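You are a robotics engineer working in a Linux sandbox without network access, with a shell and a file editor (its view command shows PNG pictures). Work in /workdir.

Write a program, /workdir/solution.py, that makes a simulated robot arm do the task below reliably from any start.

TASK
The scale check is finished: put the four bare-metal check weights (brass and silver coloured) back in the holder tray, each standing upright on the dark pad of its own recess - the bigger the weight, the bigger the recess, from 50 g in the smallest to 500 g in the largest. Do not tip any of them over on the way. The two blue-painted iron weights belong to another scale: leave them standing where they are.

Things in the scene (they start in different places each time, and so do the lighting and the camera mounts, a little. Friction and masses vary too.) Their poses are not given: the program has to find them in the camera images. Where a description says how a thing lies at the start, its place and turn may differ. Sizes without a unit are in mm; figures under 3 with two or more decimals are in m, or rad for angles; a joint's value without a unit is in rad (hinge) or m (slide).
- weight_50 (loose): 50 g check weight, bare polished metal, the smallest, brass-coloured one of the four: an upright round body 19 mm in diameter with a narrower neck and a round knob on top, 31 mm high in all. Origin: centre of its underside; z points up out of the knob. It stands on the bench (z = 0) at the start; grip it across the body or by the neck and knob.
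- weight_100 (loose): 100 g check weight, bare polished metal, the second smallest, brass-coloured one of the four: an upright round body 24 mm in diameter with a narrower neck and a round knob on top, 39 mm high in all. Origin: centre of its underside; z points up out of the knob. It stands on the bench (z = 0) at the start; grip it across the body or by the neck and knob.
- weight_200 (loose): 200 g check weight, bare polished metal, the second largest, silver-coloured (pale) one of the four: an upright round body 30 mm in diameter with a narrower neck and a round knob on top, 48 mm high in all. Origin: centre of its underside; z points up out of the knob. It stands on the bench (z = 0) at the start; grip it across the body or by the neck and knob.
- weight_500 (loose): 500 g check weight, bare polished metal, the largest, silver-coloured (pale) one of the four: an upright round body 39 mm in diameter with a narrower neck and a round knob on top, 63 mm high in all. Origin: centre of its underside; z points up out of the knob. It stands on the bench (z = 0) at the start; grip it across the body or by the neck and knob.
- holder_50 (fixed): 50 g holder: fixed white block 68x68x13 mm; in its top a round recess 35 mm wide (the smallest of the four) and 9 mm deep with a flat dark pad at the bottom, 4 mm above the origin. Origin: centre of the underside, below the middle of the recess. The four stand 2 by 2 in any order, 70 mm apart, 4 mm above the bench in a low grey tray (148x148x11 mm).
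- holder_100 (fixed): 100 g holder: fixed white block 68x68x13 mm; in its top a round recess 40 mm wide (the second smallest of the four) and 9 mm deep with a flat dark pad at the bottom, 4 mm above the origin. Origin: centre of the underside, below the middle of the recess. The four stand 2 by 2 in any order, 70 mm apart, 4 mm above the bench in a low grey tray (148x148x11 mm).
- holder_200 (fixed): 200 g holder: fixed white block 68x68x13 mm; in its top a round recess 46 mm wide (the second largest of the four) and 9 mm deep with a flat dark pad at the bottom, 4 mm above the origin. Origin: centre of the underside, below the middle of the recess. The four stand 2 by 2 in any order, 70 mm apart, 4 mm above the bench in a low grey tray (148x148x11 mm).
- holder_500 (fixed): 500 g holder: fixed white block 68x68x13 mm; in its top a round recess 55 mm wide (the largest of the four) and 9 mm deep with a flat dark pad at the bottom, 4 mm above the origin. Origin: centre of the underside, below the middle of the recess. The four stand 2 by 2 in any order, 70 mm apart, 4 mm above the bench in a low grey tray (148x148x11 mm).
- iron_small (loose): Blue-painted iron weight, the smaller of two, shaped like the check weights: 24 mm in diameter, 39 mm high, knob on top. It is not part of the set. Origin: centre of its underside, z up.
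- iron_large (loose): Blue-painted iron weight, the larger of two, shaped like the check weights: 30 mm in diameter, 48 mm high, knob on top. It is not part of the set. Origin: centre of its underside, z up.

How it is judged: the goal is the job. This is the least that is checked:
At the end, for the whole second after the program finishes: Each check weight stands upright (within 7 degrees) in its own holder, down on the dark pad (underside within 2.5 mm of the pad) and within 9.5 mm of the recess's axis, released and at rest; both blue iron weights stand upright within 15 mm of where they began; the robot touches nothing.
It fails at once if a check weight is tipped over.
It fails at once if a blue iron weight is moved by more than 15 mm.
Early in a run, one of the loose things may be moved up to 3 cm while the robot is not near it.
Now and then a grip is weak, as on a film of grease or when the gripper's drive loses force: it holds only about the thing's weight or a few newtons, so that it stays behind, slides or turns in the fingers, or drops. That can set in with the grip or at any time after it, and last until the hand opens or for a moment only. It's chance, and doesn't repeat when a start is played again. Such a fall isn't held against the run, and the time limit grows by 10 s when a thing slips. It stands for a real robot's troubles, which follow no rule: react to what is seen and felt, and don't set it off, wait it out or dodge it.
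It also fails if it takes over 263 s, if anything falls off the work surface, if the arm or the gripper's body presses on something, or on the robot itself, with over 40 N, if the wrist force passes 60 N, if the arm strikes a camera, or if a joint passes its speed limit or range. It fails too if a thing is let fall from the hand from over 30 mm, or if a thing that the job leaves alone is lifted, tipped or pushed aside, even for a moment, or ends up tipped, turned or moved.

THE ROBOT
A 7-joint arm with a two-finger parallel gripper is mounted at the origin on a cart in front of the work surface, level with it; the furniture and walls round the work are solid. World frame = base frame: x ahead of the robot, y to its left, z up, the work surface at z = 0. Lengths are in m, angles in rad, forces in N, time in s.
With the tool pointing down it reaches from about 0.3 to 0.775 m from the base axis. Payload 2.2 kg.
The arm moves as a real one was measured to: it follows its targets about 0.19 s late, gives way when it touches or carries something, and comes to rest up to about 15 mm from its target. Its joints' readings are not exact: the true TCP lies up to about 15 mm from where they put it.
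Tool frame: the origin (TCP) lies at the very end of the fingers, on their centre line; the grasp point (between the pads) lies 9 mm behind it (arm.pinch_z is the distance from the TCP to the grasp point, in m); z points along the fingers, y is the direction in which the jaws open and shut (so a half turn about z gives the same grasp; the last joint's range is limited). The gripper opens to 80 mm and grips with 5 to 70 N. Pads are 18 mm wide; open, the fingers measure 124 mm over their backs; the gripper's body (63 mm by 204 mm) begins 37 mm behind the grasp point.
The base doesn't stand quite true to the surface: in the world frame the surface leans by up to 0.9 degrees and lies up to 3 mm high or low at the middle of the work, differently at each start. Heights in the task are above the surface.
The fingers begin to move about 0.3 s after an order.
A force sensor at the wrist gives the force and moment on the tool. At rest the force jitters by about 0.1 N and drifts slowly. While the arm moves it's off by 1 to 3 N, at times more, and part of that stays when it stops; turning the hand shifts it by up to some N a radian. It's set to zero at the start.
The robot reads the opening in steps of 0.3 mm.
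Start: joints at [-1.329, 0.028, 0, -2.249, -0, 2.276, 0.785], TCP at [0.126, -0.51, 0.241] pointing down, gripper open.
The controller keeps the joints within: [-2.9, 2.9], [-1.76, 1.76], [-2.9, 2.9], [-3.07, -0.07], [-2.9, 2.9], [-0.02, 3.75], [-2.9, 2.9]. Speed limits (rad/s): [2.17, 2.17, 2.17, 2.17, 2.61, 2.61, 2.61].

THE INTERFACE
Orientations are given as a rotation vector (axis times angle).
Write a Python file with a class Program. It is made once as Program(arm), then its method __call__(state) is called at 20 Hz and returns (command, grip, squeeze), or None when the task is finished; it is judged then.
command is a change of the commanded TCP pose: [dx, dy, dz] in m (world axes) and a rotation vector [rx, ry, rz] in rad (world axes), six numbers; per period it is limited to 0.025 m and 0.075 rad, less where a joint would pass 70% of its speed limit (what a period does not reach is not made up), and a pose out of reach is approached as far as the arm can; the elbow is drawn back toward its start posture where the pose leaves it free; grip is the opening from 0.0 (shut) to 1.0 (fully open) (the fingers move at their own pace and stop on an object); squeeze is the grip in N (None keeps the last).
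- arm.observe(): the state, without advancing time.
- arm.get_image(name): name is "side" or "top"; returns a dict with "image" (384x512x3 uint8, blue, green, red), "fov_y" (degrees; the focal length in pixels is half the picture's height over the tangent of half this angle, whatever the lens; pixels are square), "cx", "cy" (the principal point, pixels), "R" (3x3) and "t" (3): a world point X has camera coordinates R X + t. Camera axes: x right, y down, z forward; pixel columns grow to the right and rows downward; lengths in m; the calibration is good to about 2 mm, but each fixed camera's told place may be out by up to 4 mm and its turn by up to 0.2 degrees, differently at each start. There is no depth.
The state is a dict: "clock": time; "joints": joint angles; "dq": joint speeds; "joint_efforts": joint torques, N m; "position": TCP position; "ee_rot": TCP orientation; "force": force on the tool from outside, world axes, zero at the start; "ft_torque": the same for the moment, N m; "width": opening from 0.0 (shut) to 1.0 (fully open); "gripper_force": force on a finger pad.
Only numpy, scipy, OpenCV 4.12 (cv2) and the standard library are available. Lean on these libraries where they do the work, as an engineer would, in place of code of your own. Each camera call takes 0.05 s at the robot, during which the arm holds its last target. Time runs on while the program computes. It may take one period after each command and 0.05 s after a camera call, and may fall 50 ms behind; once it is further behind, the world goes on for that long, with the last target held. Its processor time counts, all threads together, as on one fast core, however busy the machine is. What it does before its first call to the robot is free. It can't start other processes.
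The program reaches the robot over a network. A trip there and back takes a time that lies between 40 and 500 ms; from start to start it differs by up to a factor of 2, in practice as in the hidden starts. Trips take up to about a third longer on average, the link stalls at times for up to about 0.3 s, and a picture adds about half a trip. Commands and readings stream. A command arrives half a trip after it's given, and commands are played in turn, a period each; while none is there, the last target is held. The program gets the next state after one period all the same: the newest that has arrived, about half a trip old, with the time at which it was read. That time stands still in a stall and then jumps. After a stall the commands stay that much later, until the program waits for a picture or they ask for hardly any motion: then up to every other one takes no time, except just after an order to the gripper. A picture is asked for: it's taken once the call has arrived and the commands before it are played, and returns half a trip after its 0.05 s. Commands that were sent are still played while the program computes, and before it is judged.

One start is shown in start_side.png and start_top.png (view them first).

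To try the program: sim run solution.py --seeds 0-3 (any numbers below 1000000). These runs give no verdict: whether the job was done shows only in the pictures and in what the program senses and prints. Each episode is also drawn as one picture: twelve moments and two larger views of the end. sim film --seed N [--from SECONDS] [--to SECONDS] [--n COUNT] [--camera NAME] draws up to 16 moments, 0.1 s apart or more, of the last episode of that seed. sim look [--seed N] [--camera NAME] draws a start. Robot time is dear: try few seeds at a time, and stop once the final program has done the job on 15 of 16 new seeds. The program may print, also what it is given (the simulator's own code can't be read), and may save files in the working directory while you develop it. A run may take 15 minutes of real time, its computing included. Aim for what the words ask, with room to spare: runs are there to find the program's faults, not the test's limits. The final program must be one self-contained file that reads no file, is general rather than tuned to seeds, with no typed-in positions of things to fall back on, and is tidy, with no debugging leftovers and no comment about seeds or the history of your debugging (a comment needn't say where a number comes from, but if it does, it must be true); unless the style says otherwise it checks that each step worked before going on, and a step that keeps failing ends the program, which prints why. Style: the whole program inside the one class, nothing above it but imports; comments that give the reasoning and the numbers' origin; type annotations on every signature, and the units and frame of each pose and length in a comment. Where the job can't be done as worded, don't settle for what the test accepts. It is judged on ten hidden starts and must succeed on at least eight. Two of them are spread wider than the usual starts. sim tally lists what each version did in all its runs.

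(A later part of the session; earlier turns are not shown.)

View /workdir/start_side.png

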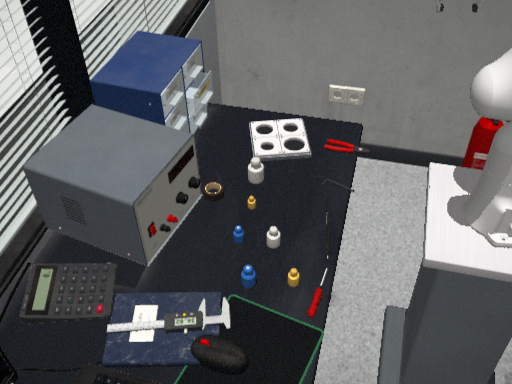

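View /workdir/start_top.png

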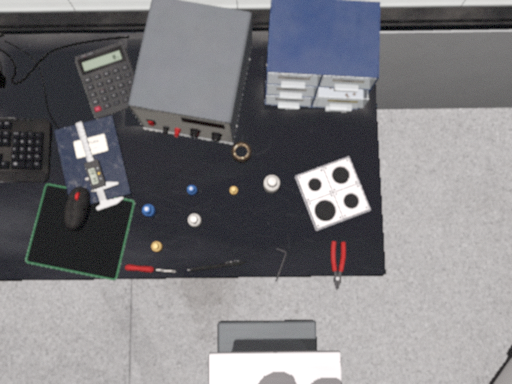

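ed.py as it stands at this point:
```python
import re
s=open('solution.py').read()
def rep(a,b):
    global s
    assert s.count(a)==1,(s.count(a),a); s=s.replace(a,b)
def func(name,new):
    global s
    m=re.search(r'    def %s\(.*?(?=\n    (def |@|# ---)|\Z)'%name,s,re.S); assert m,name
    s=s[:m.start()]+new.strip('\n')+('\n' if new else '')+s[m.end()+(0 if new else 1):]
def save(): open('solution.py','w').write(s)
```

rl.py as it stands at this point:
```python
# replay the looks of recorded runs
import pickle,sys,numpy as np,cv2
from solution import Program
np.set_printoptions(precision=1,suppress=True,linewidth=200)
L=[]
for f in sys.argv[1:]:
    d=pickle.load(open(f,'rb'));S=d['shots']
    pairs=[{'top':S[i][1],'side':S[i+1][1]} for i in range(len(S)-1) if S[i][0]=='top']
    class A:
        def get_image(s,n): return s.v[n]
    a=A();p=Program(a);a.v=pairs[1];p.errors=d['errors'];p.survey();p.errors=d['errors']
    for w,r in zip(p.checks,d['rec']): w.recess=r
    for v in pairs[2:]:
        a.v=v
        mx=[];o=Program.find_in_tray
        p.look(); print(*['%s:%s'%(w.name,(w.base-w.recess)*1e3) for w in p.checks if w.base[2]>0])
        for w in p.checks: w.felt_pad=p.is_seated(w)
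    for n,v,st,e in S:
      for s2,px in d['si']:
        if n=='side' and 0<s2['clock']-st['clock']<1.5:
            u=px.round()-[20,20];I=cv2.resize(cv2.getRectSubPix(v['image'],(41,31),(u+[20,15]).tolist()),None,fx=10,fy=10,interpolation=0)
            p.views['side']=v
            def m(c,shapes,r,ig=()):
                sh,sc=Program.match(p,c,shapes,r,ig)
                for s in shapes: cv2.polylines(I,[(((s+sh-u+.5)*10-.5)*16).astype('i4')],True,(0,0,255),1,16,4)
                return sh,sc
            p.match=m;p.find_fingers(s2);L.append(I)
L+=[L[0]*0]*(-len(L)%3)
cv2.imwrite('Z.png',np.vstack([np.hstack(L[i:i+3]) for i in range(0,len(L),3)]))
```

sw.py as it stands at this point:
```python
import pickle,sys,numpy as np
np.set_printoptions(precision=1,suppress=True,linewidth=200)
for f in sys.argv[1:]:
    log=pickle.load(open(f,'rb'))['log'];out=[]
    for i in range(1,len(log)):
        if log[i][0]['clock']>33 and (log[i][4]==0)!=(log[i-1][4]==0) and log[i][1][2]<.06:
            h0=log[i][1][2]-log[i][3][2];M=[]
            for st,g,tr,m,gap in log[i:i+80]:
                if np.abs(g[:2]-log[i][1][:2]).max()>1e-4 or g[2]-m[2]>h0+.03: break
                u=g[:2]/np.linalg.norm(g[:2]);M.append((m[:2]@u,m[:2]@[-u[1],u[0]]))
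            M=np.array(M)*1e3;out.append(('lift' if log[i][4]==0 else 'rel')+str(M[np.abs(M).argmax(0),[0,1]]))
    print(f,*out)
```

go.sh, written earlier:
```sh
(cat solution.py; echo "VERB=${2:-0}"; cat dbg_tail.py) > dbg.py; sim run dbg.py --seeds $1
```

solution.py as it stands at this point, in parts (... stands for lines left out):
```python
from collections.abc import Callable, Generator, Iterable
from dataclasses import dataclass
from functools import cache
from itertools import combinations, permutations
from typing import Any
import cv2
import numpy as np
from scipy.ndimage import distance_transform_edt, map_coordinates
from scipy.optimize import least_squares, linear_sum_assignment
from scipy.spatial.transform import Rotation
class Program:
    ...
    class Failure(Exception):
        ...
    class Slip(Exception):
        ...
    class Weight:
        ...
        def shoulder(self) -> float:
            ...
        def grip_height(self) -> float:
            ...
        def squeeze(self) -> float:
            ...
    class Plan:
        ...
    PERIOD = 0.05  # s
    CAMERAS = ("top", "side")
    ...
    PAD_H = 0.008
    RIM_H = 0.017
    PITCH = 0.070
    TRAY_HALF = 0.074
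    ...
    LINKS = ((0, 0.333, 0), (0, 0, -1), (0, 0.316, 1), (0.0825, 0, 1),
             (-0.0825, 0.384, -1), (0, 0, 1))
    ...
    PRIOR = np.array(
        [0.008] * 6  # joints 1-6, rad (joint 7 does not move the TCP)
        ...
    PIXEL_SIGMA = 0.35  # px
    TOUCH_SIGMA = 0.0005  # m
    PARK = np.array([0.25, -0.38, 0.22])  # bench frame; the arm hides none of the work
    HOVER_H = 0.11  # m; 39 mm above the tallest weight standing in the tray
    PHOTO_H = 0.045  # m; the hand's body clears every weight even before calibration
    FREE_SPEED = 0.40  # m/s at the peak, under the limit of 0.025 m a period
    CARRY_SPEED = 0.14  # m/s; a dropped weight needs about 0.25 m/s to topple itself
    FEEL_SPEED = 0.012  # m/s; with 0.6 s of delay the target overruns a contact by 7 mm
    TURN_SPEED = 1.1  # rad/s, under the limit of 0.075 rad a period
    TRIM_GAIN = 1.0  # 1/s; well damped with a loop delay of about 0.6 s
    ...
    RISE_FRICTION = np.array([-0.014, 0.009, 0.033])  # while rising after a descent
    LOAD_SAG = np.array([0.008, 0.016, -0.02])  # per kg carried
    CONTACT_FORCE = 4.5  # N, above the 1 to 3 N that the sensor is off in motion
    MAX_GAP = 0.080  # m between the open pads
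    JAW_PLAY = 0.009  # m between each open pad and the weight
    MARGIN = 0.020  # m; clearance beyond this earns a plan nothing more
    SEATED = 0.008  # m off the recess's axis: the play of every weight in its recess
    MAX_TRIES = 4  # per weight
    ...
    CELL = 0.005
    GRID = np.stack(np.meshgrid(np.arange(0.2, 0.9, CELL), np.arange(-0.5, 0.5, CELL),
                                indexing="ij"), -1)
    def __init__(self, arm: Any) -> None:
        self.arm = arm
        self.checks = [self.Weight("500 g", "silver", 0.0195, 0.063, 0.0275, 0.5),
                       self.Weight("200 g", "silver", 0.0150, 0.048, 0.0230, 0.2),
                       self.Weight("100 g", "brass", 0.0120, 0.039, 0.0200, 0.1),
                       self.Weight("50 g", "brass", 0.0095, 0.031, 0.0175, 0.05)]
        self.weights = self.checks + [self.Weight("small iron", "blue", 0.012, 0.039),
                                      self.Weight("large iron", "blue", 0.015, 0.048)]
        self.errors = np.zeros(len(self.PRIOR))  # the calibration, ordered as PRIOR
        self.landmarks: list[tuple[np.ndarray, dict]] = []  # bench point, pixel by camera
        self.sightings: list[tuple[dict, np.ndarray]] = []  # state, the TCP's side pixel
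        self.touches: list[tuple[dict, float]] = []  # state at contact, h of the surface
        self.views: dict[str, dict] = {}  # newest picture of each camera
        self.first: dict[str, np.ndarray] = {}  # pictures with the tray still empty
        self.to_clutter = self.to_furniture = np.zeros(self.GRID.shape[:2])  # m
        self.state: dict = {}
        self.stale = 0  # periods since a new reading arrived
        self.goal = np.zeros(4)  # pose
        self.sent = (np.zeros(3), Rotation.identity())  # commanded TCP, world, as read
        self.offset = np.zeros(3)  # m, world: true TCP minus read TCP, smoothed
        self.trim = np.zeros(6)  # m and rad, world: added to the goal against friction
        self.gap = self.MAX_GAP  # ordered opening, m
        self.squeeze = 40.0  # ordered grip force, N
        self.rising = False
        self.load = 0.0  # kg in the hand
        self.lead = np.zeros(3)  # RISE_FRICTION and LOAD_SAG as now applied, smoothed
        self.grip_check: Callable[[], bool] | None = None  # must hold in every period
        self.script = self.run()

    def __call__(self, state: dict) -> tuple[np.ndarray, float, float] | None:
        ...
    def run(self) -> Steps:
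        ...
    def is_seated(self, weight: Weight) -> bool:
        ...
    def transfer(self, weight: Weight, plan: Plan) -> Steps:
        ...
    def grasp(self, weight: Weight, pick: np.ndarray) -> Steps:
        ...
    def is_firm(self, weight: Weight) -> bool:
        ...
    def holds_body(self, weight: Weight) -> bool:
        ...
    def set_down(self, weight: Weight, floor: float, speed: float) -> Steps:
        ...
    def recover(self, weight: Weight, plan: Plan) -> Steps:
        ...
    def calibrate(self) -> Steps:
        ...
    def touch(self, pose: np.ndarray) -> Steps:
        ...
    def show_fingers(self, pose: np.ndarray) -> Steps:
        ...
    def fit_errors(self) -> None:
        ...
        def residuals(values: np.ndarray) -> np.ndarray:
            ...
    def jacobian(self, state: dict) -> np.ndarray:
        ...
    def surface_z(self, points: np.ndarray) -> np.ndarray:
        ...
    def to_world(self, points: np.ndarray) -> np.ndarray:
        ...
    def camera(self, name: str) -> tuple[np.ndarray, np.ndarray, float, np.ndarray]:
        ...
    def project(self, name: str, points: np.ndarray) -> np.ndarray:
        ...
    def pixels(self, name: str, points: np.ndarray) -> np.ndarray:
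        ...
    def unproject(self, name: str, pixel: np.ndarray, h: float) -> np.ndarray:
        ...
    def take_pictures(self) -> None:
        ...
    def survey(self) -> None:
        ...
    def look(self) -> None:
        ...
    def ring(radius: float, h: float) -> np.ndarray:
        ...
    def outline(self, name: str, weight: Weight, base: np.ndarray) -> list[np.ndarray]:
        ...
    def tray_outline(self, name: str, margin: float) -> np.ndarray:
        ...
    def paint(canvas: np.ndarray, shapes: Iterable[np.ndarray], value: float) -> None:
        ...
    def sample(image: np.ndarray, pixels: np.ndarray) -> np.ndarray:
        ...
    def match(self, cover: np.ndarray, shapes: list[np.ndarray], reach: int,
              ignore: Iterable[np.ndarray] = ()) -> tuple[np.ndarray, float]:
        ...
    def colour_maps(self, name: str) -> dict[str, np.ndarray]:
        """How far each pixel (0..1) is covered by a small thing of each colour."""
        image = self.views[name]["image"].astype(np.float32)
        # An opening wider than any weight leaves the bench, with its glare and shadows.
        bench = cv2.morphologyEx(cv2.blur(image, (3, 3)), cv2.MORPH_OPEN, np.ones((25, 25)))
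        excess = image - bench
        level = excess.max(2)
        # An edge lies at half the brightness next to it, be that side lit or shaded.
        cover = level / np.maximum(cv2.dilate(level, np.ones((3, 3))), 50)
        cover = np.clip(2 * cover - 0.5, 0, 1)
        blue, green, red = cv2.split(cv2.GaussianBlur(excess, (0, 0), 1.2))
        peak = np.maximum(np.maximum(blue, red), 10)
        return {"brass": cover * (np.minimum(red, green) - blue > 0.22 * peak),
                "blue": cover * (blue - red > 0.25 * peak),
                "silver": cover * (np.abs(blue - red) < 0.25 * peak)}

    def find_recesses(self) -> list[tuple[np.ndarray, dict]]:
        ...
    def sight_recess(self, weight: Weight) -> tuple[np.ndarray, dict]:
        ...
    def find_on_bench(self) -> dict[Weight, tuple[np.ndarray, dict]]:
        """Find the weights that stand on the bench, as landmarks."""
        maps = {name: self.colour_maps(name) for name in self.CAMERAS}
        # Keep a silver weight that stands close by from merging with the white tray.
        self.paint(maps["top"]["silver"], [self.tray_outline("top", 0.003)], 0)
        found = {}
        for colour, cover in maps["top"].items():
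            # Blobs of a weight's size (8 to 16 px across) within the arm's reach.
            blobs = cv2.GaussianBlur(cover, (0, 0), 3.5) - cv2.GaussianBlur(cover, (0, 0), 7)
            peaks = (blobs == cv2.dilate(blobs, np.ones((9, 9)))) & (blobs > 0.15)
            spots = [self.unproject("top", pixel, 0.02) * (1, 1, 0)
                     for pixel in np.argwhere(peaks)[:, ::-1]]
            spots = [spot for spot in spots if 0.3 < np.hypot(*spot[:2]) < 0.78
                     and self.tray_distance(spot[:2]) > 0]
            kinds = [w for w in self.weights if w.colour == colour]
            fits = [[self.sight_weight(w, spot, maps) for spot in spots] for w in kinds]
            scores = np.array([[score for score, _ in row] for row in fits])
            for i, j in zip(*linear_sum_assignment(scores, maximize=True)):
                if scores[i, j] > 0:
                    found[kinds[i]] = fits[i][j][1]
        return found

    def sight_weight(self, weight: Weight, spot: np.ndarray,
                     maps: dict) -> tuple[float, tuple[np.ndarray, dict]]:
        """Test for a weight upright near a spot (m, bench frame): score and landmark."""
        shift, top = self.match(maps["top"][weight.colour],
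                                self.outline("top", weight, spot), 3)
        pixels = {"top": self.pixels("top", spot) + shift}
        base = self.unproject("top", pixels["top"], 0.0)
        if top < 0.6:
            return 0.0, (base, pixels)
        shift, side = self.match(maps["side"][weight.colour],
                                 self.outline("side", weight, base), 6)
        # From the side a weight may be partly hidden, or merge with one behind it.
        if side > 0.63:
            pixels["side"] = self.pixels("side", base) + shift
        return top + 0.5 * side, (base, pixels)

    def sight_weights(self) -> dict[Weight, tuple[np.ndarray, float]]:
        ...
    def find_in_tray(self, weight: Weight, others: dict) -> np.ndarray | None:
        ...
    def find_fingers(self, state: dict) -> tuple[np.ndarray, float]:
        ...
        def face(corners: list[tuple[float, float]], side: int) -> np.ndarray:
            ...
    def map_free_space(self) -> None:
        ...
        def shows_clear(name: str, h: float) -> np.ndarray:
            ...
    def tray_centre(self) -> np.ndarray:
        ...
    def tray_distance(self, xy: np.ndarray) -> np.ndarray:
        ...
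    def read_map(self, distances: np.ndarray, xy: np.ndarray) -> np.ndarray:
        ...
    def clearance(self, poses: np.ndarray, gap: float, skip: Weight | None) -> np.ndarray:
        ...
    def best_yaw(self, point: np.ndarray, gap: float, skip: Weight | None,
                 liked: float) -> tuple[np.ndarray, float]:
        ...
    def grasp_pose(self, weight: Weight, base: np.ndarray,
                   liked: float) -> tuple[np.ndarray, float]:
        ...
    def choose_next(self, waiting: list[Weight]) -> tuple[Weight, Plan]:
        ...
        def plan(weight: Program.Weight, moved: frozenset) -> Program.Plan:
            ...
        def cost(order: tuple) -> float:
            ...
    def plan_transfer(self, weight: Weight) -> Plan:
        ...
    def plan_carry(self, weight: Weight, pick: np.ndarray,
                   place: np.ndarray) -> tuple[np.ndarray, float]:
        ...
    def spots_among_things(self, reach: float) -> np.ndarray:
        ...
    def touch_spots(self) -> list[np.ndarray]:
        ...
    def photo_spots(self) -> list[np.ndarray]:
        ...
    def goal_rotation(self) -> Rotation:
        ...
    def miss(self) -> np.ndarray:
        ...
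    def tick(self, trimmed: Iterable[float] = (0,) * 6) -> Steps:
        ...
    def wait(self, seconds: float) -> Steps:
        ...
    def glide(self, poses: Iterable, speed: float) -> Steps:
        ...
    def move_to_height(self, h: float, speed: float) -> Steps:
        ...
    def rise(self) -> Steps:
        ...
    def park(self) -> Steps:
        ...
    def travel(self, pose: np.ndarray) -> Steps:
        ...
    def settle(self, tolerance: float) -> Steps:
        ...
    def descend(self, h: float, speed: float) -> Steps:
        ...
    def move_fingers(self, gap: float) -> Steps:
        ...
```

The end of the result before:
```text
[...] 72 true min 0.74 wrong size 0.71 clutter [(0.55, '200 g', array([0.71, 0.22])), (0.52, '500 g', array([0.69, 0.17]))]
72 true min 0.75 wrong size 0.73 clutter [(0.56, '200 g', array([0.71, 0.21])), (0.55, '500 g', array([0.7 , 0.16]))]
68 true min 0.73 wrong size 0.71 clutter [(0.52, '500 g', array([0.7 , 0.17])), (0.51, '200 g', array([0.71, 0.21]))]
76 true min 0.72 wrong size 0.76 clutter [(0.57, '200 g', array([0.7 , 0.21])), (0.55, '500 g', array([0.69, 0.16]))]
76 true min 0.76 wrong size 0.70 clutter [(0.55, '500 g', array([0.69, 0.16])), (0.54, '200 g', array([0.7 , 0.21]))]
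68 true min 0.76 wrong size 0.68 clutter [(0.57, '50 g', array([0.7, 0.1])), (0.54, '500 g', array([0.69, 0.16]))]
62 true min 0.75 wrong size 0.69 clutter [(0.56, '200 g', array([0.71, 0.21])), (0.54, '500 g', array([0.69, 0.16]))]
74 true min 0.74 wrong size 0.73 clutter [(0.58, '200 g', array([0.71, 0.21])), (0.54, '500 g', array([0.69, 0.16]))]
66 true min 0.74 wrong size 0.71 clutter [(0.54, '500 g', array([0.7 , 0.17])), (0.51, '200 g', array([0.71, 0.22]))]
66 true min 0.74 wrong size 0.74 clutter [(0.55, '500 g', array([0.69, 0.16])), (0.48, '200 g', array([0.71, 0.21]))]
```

```bash
cd /workdir; cat > ar.py <<'E'
import pickle,glob,numpy as np,cv2
from solution import Program
np.set_printoptions(precision=2,suppress=True,linewidth=200)
class A:
    def __init__(s,d): s.d=d
    def get_image(s,n): return s.d['im'][1][n]
for f in sorted(glob.glob('data/cap*')):
    p=Program(A(pickle.load(open(f,'rb'))));p.survey();o=[]
    for n in p.CAMERAS:
        m=p.colour_maps(n)
        for w in p.weights:
            T=np.zeros((384*8,512*8),'u1');p.paint(T,[(s+.5)*8-.5 for s in p.outline(n,w,w.base)],255);T=cv2.resize(T,(512,384),interpolation=cv2.INTER_AREA)/255
            D=cv2.dilate((T>0).astype('u1'),np.ones((5,5)))
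            o.append(((m[w.colour]*D).sum()-T.sum())/(2*np.sqrt(np.pi*T.sum())))
    print(np.array(o))
E
python3 ar.py; wc solution.py
```

```text
[ 0.25  0.21  0.28  0.41  0.11  0.03 -0.3  -0.42 -0.32 -0.19 -0.39 -0.35]
[ 0.25  0.46  0.3   0.32  0.1  -0.   -0.28 -0.28 -0.31 -0.28 -0.35 -0.38]
[ 0.31  0.51  0.21  0.41  0.   -0.2  -0.16 -0.16 -0.32 -0.18 -0.4  -0.42]
[ 0.1   0.28  0.22  0.36 -0.16 -0.58 -0.51 -0.62 -0.48 -0.42 -1.13 -1.49]
[ 0.24  0.35  0.35  0.35 -0.07  0.04 -0.23 -0.29 -0.24 -0.26 -0.43 -0.38]
[ 0.19  0.43  0.18  0.42 -0.09 -0.01 -0.15 -0.23 -0.22 -0.12 -0.37 -0.29]
[ 0.11  0.16  0.32  0.33 -0.45 -0.32 -0.22 -0.15 -0.18 -0.17 -0.43 -0.41]
[ 0.19  0.36  0.17  0.59 -0.23 -0.27 -0.43 -0.35 -0.34 -0.3  -0.56 -0.57]
[ 0.14  0.34  0.34  0.32  0.11 -0.   -0.35 -0.41 -0.41 -0.39 -0.7  -0.7 ]
[ 0.31  0.33  0.31  0.25 -0.33 -0.45 -1.9  -1.65 -0.42 -0.36 -0.92 -0.82]
[ 0.04  0.2  -0.    0.28 -0.35 -0.11 -0.2  -0.28 -0.21 -0.25 -0.62 -0.48]
[ 0.11  0.48  0.16  0.46 -0.28 -0.17 -0.49 -0.58 -0.48 -0.41 -0.86 -0.96]
[ 0.18  0.29  0.1   0.36 -0.36 -0.1  -0.46 -0.52 -0.49 -0.41 -0.77 -0.79]
[ 0.34  0.33  0.39  0.5  -0.4  -0.26 -0.54 -0.43 -0.43 -0.29 -0.95 -1.07]
  995  6616 54829 solution.py
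```

```bash
cd /workdir; cat > e5.py <<'E'
from ed import *
rep('''        level = excess.max(2)
''','''        level = excess.max(2) - 6  # the opening follows the noise's troughs
''')
rep('np.ones((3, 3))), 50)','np.ones((3, 3))), 40)')
rep('''                     and self.tray_distance(spot[:2]) > 0]
            kinds = [w for w in self.weights if w.colour == colour]
''','''                     and self.tray_distance(spot[:2]) > 0
                     and self.read_map(self.to_furniture, spot[None, :2])[0] > 0]
            kinds = [w for w in self.weights if w.colour == colour and not w.felt_pad]
            if not kinds or not spots:
                continue
''')
rep('self.to_clutter = self.to_furniture = np.zeros','self.to_clutter = self.to_furniture = np.ones')
rep('''        return top + 0.5 * side, (base''','''        # A weight that is still where it was last seen has first claim on the blob.
        stayed = weight.base is not None and np.linalg.norm(base - weight.base) < 0.005
        return top + side + 0.5 * stayed, (base''')
save()
E
python3 e5.py; cat >> fp.py <<'E'
    q=Program(p.arm);q.views=p.views;q.errors=p.errors;maps={n:p.colour_maps(n) for n in p.CAMERAS}
    print('    combined margin',np.array([q.sight_weight(q.weights[i],p.weights[i].base,maps)[0]-q.sight_weight(q.weights[i^1],p.weights[i].base,maps)[0] for i in range(6)]),'side',np.array([p.match(maps['side'][w.colour],p.outline('side',w,w.base),3)[1] for w in p.weights]))
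E
python3 fp.py; python3 rl.py ex/r_2146647.pk ex/r_2151689.pk ex/r_2151656.pk
```

```text
70 true min 0.76 wrong size 0.71 clutter [(0.58, '200 g', array([0.7 , 0.22])), (0.54, '500 g', array([0.69, 0.17]))]
    combined margin [1.65 0.47 1.59 0.24 0.37 1.61] side [0.84 0.82 0.8  0.75 0.76 0.8 ]
64 true min 0.77 wrong size 0.69 clutter [(0.56, '500 g', array([0.69, 0.17])), (0.55, '200 g', array([0.71, 0.21]))]
    combined margin [1.63 0.38 1.58 0.3  0.37 1.61] side [0.83 0.81 0.79 0.76 0.77 0.78]
72 true min 0.76 wrong size 0.71 clutter [(0.55, '500 g', array([0.69, 0.16])), (0.54, '200 g', array([0.7 , 0.21]))]
    combined margin [1.66 0.41 1.64 0.3  0.42 1.56] side [0.86 0.84 0.83 0.81 0.8  0.8 ]
58 true min 0.72 wrong size 0.69 clutter [(0.57, '200 g', array([0.71, 0.22])), (0.53, '500 g', array([0.69, 0.17]))]
    combined margin [1.59 0.45 1.54 0.25 1.34 1.36] side [0.81 0.78 0.76 0.69 0.62 0.63]
68 true min 0.76 wrong size 0.70 clutter [(0.56, '200 g', array([0.71, 0.22])), (0.53, '200 g', array([0.69, 0.17]))]
    combined margin [1.61 0.4  1.57 0.27 0.41 1.53] side [0.82 0.79 0.78 0.75 0.75 0.77]
68 true min 0.77 wrong size 0.71 clutter [(0.57, '200 g', array([0.71, 0.21])), (0.55, '500 g', array([0.7 , 0.16]))]
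    combined margin [1.63 0.4  1.6  0.27 1.55 1.57] side [0.84 0.82 0.81 0.8  0.77 0.8 ]
64 true min 0.73 wrong size 0.69 clutter [(0.53, '500 g', array([0.7 , 0.17])), (0.52, '200 g', array([0.71, 0.21]))]
    combined margin [1.65 1.64 1.59 0.29 1.49 1.54] side [0.84 0.85 0.8  0.79 0.77 0.8 ]
70 true min 0.74 wrong size 0.75 clutter [(0.58, '200 g', array([0.7 , 0.21])), (0.55, '500 g', array([0.69, 0.16]))]
    combined margin [1.62 0.41 1.56 0.18 1.48 1.51] side [0.81 0.8  0.78 0.73 0.73 0.75]
68 true min 0.77 wrong size 0.68 clutter [(0.55, '200 g', array([0.7 , 0.21])), (0.54, '500 g', array([0.69, 0.16]))]
    combined margin [1.64 0.43 1.57 0.31 0.34 1.5 ] side [0.82 0.8  0.77 0.74 0.69 0.73]
64 true min 0.75 wrong size 0.67 clutter [(0.57, '50 g', array([0.7, 0.1])), (0.54, '500 g', array([0.69, 0.16]))]
    combined margin [1.27 0.39 1.53 0.3  1.44 1.44] side [0.38 0.59 0.74 0.73 0.67 0.69]
54 true min 0.75 wrong size 0.68 clutter [(0.57, '200 g', array([0.71, 0.21])), (0.54, '500 g', array([0.69, 0.16]))]
    combined margin [1.62 0.47 1.58 0.33 1.49 1.53] side [0.81 0.8  0.79 0.78 0.74 0.77]
72 true min 0.75 wrong size 0.72 clutter [(0.59, '200 g', array([0.71, 0.21])), (0.54, '500 g', array([0.69, 0.16]))]
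    combined margin [1.6  0.35 1.53 0.22 1.44 1.45] side [0.79 0.75 0.74 0.71 0.67 0.68]
58 true min 0.74 wrong size 0.70 clutter [(0.54, '500 g', array([0.7 , 0.17])), (0.52, '200 g', array([0.71, 0.22]))]
    combined margin [1.62 0.43 1.55 0.28 1.46 1.51] side [0.83 0.77 0.77 0.73 0.72 0.74]
56 true min 0.73 wrong size 0.73 clutter [(0.55, '500 g', array([0.69, 0.16])), (0.49, '200 g', array([0.71, 0.21]))]
    combined margin [1.61 0.43 1.54 0.25 1.41 1.45] side [0.81 0.8  0.76 0.76 0.68 0.69]

50 g:[1.3 1.5 0. ]
100 g:[1.7 2.2 0. ] 50 g:[1.3 1.5 0. ]
200 g:[1.7 1.8 0. ] 100 g:[1.7 2.2 0. ] 50 g:[1.3 1.5 0. ]
500 g:[0.4 1.5 0. ] 200 g:[1.7 1.8 0. ] 100 g:[1.7 2.2 0. ] 50 g:[1.3 1.5 0. ]

500 g:[0.8 1.2 0. ]
500 g:[0.8 1.2 0. ] 200 g:[2.2 1.1 0. ]
500 g:[0.8 1.2 0. ] 200 g:[2.2 1.1 0. ] 50 g:[-0.1 -0.   0. ]
500 g:[0.8 1.2 0. ] 200 g:[2.2 1.1 0. ] 100 g:[ 4.1 -1.3  0. ] 50 g:[-0.1 -0.   0. ]
500 g:[0.8 1.2 0. ] 200 g:[2.2 1.1 0. ] 100 g:[1.1 1.7 0. ] 50 g:[-0.1 -0.   0. ]

200 g:[2.5 0.1 0. ]
500 g:[-0.9  0.5  0. ] 200 g:[2.5 0.1 0. ]
500 g:[1.1 0.5 0. ] 200 g:[2.5 0.1 0. ]
500 g:[1.1 0.5 0. ] 200 g:[2.5 0.1 0. ] 50 g:[3.7 0.8 0. ]
500 g:[1.1 0.5 0. ] 200 g:[2.5 0.1 0. ] 100 g:[1.7 2.5 0. ] 50 g:[3.7 0.8 0. ]
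```

```bash
cd /workdir; sed -i 's/if top < 0.6:/if top < 0.63:  # weights score over 0.7, the best-fitting clutter under 0.6/' solution.py
(cat solution.py; echo VERB=0; cat dbg_tail.py; cat <<'E'
Dbg=Program
class Program(Dbg):
    n=0; weak=False; done=()
    def __call__(s,st):
        r=super().__call__(st)
        if r is None: return r
        if s.load==0: s.n=0; s.weak=False if s.gap>0 else s.weak
        else:
            s.n+=1
            d=s.tray_distance(s.goal[:2])
            if s.load not in s.done and s.n>45 and d<{.5:.12,.2:.0,.1:.1,.05:-1}[s.load]:
                s.done+=(s.load,); s.weak=True; s.P('INJECT',s.goal*1e3)
        return (r[0],r[1],5.0) if s.weak else r
E
) > inj.py; sh go.sh 8-10 > o.txt & sim run inj.py --seeds 11 > o2.txt; wait; cat o.txt o2.txt; python3 sw.py $(grep -o 'ex/r_.*pk' o.txt)
```

```text
seed 8: ran (157.65 s, 4.12 s of it while the program computed)
  peaks (forces smoothed over 0.04 s; joint_speed as a share of its limit): {'wrist_N': 11.49, 'joint_speed': 0.49}
  printed:
    7.9   contact h 20.4 [-0.6 -0.1  0.  -2.4  1.2  0.1] [-0.8  0.6  3.5]
    16.5 fingers 0.78 [1.3 0.2] [528.3  48.   49.8]
    21.5   contact h -0.2 [-0.1  0.   0.   1.2  0.2 -1.9] [-4.4 -0.2  7.9]
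    25.4 fingers 0.78 [ 0.5 -0.7] [372.5 159.   49.4]
    31.7   contact h -0.6 [-0.6  0.5  0.   5.7  2.7 -6.6] [-2.7 -0.5 10.3]
    36.8 fingers 0.76 [0.8 1.2] [472.6 326.9  50.8]
    37.6 cal [ 2.9  3.3  3.4 -3.9  4.6 -2.1 -0.3  0.1  0.5  0.3  0.5 -1.2  1.8  0.6 -1.6  2.5 -4.1  0.8  0.5 -1.9 -0.8] off [-4.5 -2.2 -3.8] 
        res px [ 0.  -0.  -0.1 -0.5  0.1  0.3] touch [ 0.2 -0.  -0.1]
    40.2 look
    40.2 >> 100 g pick [491.3 -12.2] yaw 0/0 room 20 h 32
    51.1   fingers w 21.9 F 45 [-0.8 -0.  -0.4 -0.6 -0.4 -0.6] [ 1.2  0.2 -0.2] [1.5 0.4 0. ]
    59.3   contact h 24.0 [  0.1  -0.1  -0.   -4.  -10.    0.6] [0.7 0.4 4. ]
    59.3   landed early by 0.5
    63.3 look 100 g:[-0.4 -0.2]
    63.3 >> 50 g pick [537.  102.3] yaw -14/0 room 20 h 29
    73.5   fingers w 16.8 F 42 [-0.8 -0.3 -0.5 -1.4 -0.5 -0.1] [1.  0.1 0. ] [0.9 0.1 0.5]
    83.8   contact h 21.4 [ 1.5 -0.6 -0.  -0.1  5.  -0.1] [0.5 0.4 4.3]
    83.8   landed early by 0.5
    87.9 look 100 g:[-0.4 -0.2] 50 g:[2.3 1.9]
    87.9 >> 200 g pick [494.7 213.1] yaw 29/-14 room 20 h 35
    98.7   fingers w 28.2 F 50 [-0.7 -0.5 -1.5 -1.2 -1.4 -0.1] [1.7 0.3 0.3] [1.1 0.3 1.4]
    The grip on the 200 g weight is failing.
    103.5   contact h 23.8 [ 1.2 -0.3 -0.   0.2  3.1  2.4] [ 0.3 -0.2  3.5]
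    103.5   landed early by 5.5
    108.0 look 100 g:[-0.4 -0.2] 50 g:[2.3 1.9] MOVED 200 g [ 18.8 -68.4   0. ]
    108.0 >> 200 g pick [513.6 144.7] yaw -10/-14 room 19 h 35
    118.8   fingers w 28.2 F 50 [-0.8 -0.5 -0.6 -1.1 -0.8  2.7] [1.2 0.  0.1] [ 0.9 -0.3  0.8]
    126.9   contact h 27.0 [ 0.  -0.1 -0.  -3.  -9.5  0.6] [0.2 0.1 2.8]
    126.9   landed early by 0.7
    131.1 look 200 g:[0.5 0.1] 100 g:[-0.4 -0.2] 50 g:[2.3 1.9]
    131.1 >> 500 g pick [451.4 156.6] yaw -20/-20 room 20 h 44
    141.7   fingers w 37.5 F 65 [-0.7 -0.5 -1.  -1.4 -1.9 -0.2] [ 1.5 -0.4  0.1] [-0.2 -0.8  2.6]
    150.9   contact h 32.4 [-1.7  0.1  0.  -1.2  6.2  1.3] [0.1 0.  0.4]
    150.9   landed early by 1.2
    154.8 look 500 g:[2.6 0.3] 200 g:[0.5 0.1] 100 g:[-0.4 -0.2] 50 g:[2.3 1.9]
    Done: all four check weights are seen standing in their recesses.
    /workdir/ex/r_2155866.pk
seed 9: ran (145.47 s, 3.45 s of it while the program computed)
  peaks (forces smoothed over 0.04 s; joint_speed as a share of its limit): {'wrist_N': 11.01, 'joint_speed': 0.67}
  printed:
    7.9   contact h 21.5 [-0.2 -0.2  0.  -1.9  0.2  0.4] [-4.4  1.2  5.5]
    17.1   contact h -0.2 [ 0.  -0.3  0.   1.3  0.2  3.2] [-4.8 -0.5  6.3]
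    23.0 fingers 0.78 [-1.3  1.2] [410.4  46.8  49.5]
    28.6   contact h -0.7 [-0.4  0.3 -0.   4.2  3.  -6. ] [-1.9 -1.4  4.4]
    32.4 fingers 0.77 [ 0.2 -0.2] [414.  248.9  49.2]
    36.2 fingers 0.79 [0.  1.3] [588.  364.7  50.5]
    37.0 cal [ 7.7  6.   1.6 -2.2  5.6  2.3  1.5  0.1  2.   0.3 -2.4 -1.5 -1.8 -1.  -2.4 -0.1  2.5  0.9 -0.1 -4.2 -2.9] off [-4.1  2.5 -4.3] 
        res px [ 0.1  0.  -0.  -0.4 -0.1  0.3] touch [ 0.1  0.2 -0.2]
    39.8 look
    39.8 >> 500 g pick [512.3 215.8] yaw 0/0 room 20 h 44
    51.9   fingers w 37.0 F 65 [-0.8 -0.5 -0.4 -0.9 -0.8  0.1] [-0.4  0.6 -0.2] [-0.5  0.1  0.5]
    62.8   contact h 32.5 [-1.1 -0.1  0.  -2.   4.1  0.1] [-1.3  0.7 -1. ]
    62.8   landed early by 1.3
    67.0 look 500 g:[0.9 2.3]
    67.0 >> 200 g pick [579.7  90.6] yaw 0/0 room 20 h 35
    77.8   fingers w 28.2 F 50 [-0.9 -0.3 -0.3 -1.  -0.2 -0.2] [-0.4  0.4 -0.4] [-0.8  0.2  0.4]
    88.5   contact h 27.1 [-0.4 -0.1  0.  -0.2  5.5 -0.7] [-1.2  0.3  3.2]
    88.5   landed early by 0.7
    92.7 look 500 g:[0.9 2.3] 200 g:[2.6 0.8]
    92.7 >> 50 g pick [462.8 259.8] yaw -80/-80 room 19 h 29
    104.3   fingers w 17.1 F 42 [-0.6 -0.6 -0.4 -1.3 -1.1 -0.3] [-0.4  0.2 -0.1] [-0.6 -0.2  0.4]
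    113.2   contact h 21.4 [  0.3  -0.1   0.   -1.8 -12.1  -0.5] [-1.   0.1  3.9]
    113.2   landed early by 0.5
    117.5 look 500 g:[0.9 2.3] 200 g:[2.6 0.8] 50 g:[-0.6 -0.3]
    117.5 >> 100 g pick [559.9 321.6] yaw -50/-50 room 17 h 32
    128.4   fingers w 21.9 F 45 [-0.7 -0.6 -0.3 -1.  -0.1 -0.1] [-0.1  0.2 -0.3] [-0.3  0.1  0. ]
    138.6   contact h 24.8 [ 2.  -0.3  0.  -0.9  5.4  0.7] [-1.3  0.1  3.9]
    138.6   landed early by 1.3
    142.7 look 500 g:[0.9 2.3] 200 g:[2.6 0.8] 100 g:[2.2 1.2] 50 g:[-0.6 -0.3]
    Done: all four check weights are seen standing in their recesses.
    /workdir/ex/r_2155714.pk
seed 10: ran (148.37 s, 3.69 s of it while the program computed)
  peaks (forces smoothed over 0.04 s; joint_speed as a share of its limit): {'wrist_N': 11.6, 'joint_speed': 0.48}
  printed:
    8.0   contact h 23.0 [-0.3 -0.1  0.  -1.5  0.1  0.6] [-3.1  0.1  5.3]
    16.7 fingers 0.77 [-1.2  1.2] [ 549.2 -129.7   50.8]
    23.5   contact h 0.3 [ 0.1 -0.7 -0.   1.8 -0.1 10.4] [-6.  -0.5 12.9]
    29.4 fingers 0.78 [ 0.3 -0.2] [420.9  65.   51.5]
    35.6   contact h -0.1 [-0.6 -0.   0.   1.7  2.3 -3.7] [-1.9 -2.   5.3]
    40.5 fingers 0.78 [0.  0.5] [454.1 303.8  54. ]
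    41.3 cal [ 4.4  6.8  4.7 -2.5  1.5 -0.2  0.   0.2  0.8  0.2 -0.1 -0.6 -0.9 -0.3 -1.   0.2  0.9 -0.   0.6 -7.5  6.4] off [-6.   1.6 -4.8] 
        res px [-0.1  0.   0.1 -0.2 -0.   0.1] touch [-0.   0.1 -0. ]
    43.8 look
    43.8 >> 100 g pick [566.2 121. ] yaw 40/0 room 20 h 32
    56.6   fingers w 21.6 F 45 [-0.9  0.  -0.3  2.3  0.9 -0.7] [ 0.3 -0.6  0.1] [ 0.3 -0.7  0.4]
    65.6   contact h 23.9 [  0.9   0.1   0.   -2.4 -14.9   0.5] [-0.9  0.   4. ]
    65.6   landed early by 0.4
    69.8 look 100 g:[-2.1  1.8]
    69.8 >> 50 g pick [507.2 296.4] yaw 20/0 room 12 h 29
    80.5   fingers w 17.1 F 43 [-0.7 -0.6 -1.3 -1.4 -0.6 -0.1] [ 0.5 -0.5 -0.1] [ 0.3 -0.9  0.3]
    89.3   contact h 22.0 [-1.9 -0.2  0.  -5.1  5.  -0.3] [-0.6 -0.2  4.6]
    89.3   landed early by 1.0
    93.7 look 100 g:[-2.1  1.8] 50 g:[1.2 2.8]
    93.7 >> 200 g pick [438.8 153. ] yaw -5/-5 room 11 h 35
    104.6   fingers w 28.4 F 50 [-0.7 -0.4 -0.3 -2.5 -2.2 -1.6] [ 0.3 -0.4 -0. ] [-0.6 -0.8  1.9]
    114.8   contact h 26.2 [-0.1  0.   0.  -1.2 -8.5 -1.1] [-1.1 -0.6  3. ]
    114.8   landed early by -0.2
    119.3 look 200 g:[0.1 3.2] 100 g:[-2.1  1.8] 50 g:[1.2 2.8]
    119.3 >> 500 g pick [559.3 316.5] yaw 14/14 room 20 h 44
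    130.7   fingers w 37.2 F 65 [-0.8 -0.5 -0.7 -0.8 -0.3 -0. ] [ 0.2 -0.6  0. ] [-0.1 -1.   0.8]
    141.3   contact h 34.7 [-1.3 -0.3  0.  -2.   4.   0. ] [-0.7 -0.5 -0.3]
    141.3   landed early by 3.6
    145.6 look 500 g:[-0.1  2.3] 200 g:[0.1 3.2] 100 g:[-2.1  1.8] 50 g:[1.2 2.8]
    Done: all four check weights are seen standing in their recesses.
    /workdir/ex/r_2155600.pk
seed 8 drawn, picture: /workdir/pics/film_28_8.png
seed 9 drawn, picture: /workdir/pics/film_28_9.png
seed 10 drawn, picture: /workdir/pics/film_28_10.png
3 run
seed 11: ran (219.12 s, 7.83 s of it while the program computed)
  peaks (forces smoothed over 0.04 s; joint_speed as a share of its limit): {'wrist_N': 10.67, 'joint_speed': 0.55}
  printed:
    7.9   contact h 18.4 [-0.2 -0.2  0.  -1.5  0.1  0.6] [-3.3  1.2  6.9]
    16.1 fingers 0.67 [1.2 0. ] [387.7 -12.1  46.1]
    21.0   contact h -1.2 [ 0.2  0.4  0.   3.  -0.5 -7.1] [-5.1  0.1  8.4]
    27.3   contact h -0.1 [ 0.2  0.7 -0.   3.8 -0.6 -2.8] [-1.8 -0.5  5.1]
    31.7 fingers 0.70 [0.7 0. ] [370.5 107.3  45.5]
    35.5 fingers 0.72 [0.8 1.5] [460.3 316.9  46.9]
    36.3 cal [ 4.5  2.3  2.9 -2.7  4.   2.1 -2.4  1.2  0.9  2.   4.2 -1.5  0.7 -2.  -1.5 -1.2 -1.8  0.3 -1.   5.8 -1.6] off [-2.8 -1.2 -2. ] 
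        res px [-0.  -0.1  0.  -0.4  0.1  0.2] touch [ 0.4 -0.3 -0.1]
    38.8 look
    38.8 >> 100 g pick [429.8 276.8] yaw 35/0 room 20 h 32
    50.0   fingers w 21.9 F 45 [-0.6 -0.6 -0.5 -1.  -1.2 -0.1] [0.1 0.3 0.4] [0.  0.3 0.8]
    54.0 INJECT [585.7  38.7  48.  243.1]
    The grip on the 100 g weight is failing.
    56.6   contact h 17.9 [ 3.7 -0.9 -0.  -5.4  2.7  4.9] [-0.7  0.5  4.2]
    56.6   landed early by 2.4
    61.0 look MOVED 100 g [ 140.3 -265.6    0. ]
    61.0 >> 500 g pick [426.4 168.6] yaw 0/0 room 20 h 44
    72.3   fingers w 37.2 F 65 [-0.6 -0.5 -1.1 -1.3 -2.1  0.2] [0.4 0.1 0.5] [-0.3 -0.4  2.3]
    75.5 INJECT [375.5  31.4  68.    0. ]
    The grip on the 500 g weight is failing.
    79.3   contact h 25.0 [-0.3 -0.1 -0.  -2.3 -4.8 -0.8] [ 0.4  0.2 -3. ]
    79.3   landed early by 1.8
    83.3 look MOVED 500 g [   5.8 -192.5    0. ]
    83.3 >> 100 g pick [570.1  10.8] yaw 0/0 room 20 h 32
    94.1   fingers w 21.9 F 45 [-0.9 -0.5 -0.4  0.1  0.   8.4] [-0.1  0.1  0.7] [0.1 0.  0.7]
    The grip on the 100 g weight is failing.
    97.4   contact h 17.8 [-0.9 -0.3 -0.  -0.9  1.7  0.5] [-1.5  0.6  8.8]
    97.4   landed early by 2.3
    101.8 look MOVED 100 g [2.5 4.1 0. ]
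    101.8 >> 100 g pick [572.6  14.9] yaw 0/0 room 20 h 32
    112.8   fingers w 21.9 F 45 [-0.8 -0.3 -0.5 -0.4 -0.   5.2] [ 0.   0.2 -0.1] [-0.3 -0.1  0.4]
    120.7   contact h 23.8 [ 0.6 -0.2  0.   0.4  6.2 -0.4] [-0.4  0.2  4. ]
    120.7   landed early by 0.3
    124.7 look 100 g:[1.4 3. ]
    124.7 >> 50 g pick [491.  188.6] yaw -50/0 room 7 h 59
    135.2   fingers w 17.1 F 42 [-0.6 -0.5 -1.  -1.4 -1.1  0.9] [ 0.2 -0.2  0.3] [-0.  -0.4  0.9]
    146.3   contact h 23.1 [-1.9  0.8  0.   2.8  5.4 -2.4] [-0.5  0.2  4.7]
    146.3   landed early by 2.2
    150.2 look 100 g:[1.4 3. ] 50 g:[4.4 3.3]
    150.2 >> 500 g pick [432.2 -23.9] yaw 14/14 room 20 h 44
    160.4   fingers w 37.2 F 65 [-0.8 -0.5 -0.7 -0.9 -1.6  5.1] [ 0.5 -0.1  0.5] [ 0.  -0.1  1.7]
    171.9   contact h 32.9 [-1.2  0.1 -0.   0.4  5.1 -0.3] [-0.3  0.1  0.4]
    171.9   landed early by 1.8
    176.0 look 500 g:[0.1 3.5] 100 g:[1.4 3. ] 50 g:[4.4 4.3]
    176.0 >> 200 g pick [431.9  77.7] yaw 10/10 room 20 h 35
    186.0   fingers w 28.2 F 50 [-0.6 -0.7 -0.8 -1.3 -1.7  6.3] [0.3 0.1 0.4] [-0.1 -0.3  1.5]
    189.2 INJECT [ 441.7 -101.3   53.7  174.5]
    The grip on the 200 g weight is failing.
    192.7   contact h 28.1 [  1.    0.1   0.   -2.9 -19.2  -2.4] [-0.3 -0.1  2.4]
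    192.7   landed early by 1.8
    196.6 look 500 g:[0.1 3.5] 200 g:[2.1 2.2] 100 g:[1.4 3. ] 50 g:[4.4 3.3]
    196.6 >> 200 g pick [ 469.3 -127.2] yaw 14/10 room 20 h 35
    206.2   fingers w 28.2 F 50 [-0.8  0.5 -0.5  2.6 -1.4 -2.5] [0.2 0.2 0.4] [0.4 0.2 0.7]
    212.4   contact h 26.8 [-1.5  0.4  0.   3.2  4.6  2.1] [-0.5  0.2  3.3]
    212.4   landed early by 0.5
    216.3 look 500 g:[0.1 3.5] 200 g:[0.1 2.2] 100 g:[1.4 3. ] 50 g:[4.4 3.3]
    Done: all four check weights are seen standing in their recesses.
    /workdir/ex/r_2156601.pk
seed 11 drawn, picture: /workdir/pics/film_25_11.png
1 run
ex/r_2155866.pk lift[-0.9  0.1] rel[-1.  -0.2] lift[-1.  -0.2] rel[-3.  -0.2] lift[-1.  -0.2] rel[ 1.5 -0.7] lift[-1.  -0.3] rel[-0.7 -0.4] lift[-1.  -0.2] rel[-2.5 -0.9]
ex/r_2155714.pk lift[-1.6  0.4] rel[-2.  -0.7] lift[-1.8 -0.1] rel[-4.2 -0.2] lift[-0.9 -0.3] rel[-0.4 -0.1] lift[-2.3 -0.2] rel[ 1.1 -0.9]
ex/r_2155600.pk lift[-1.5  0.2] rel[-1.5  0.2] lift[-1.3 -0.3] rel[ 3.1 -0.6] lift[-0.9  0.4] rel[-2.8  0.2] lift[-3.1  0.9] rel[-2.9 -0.6]
```

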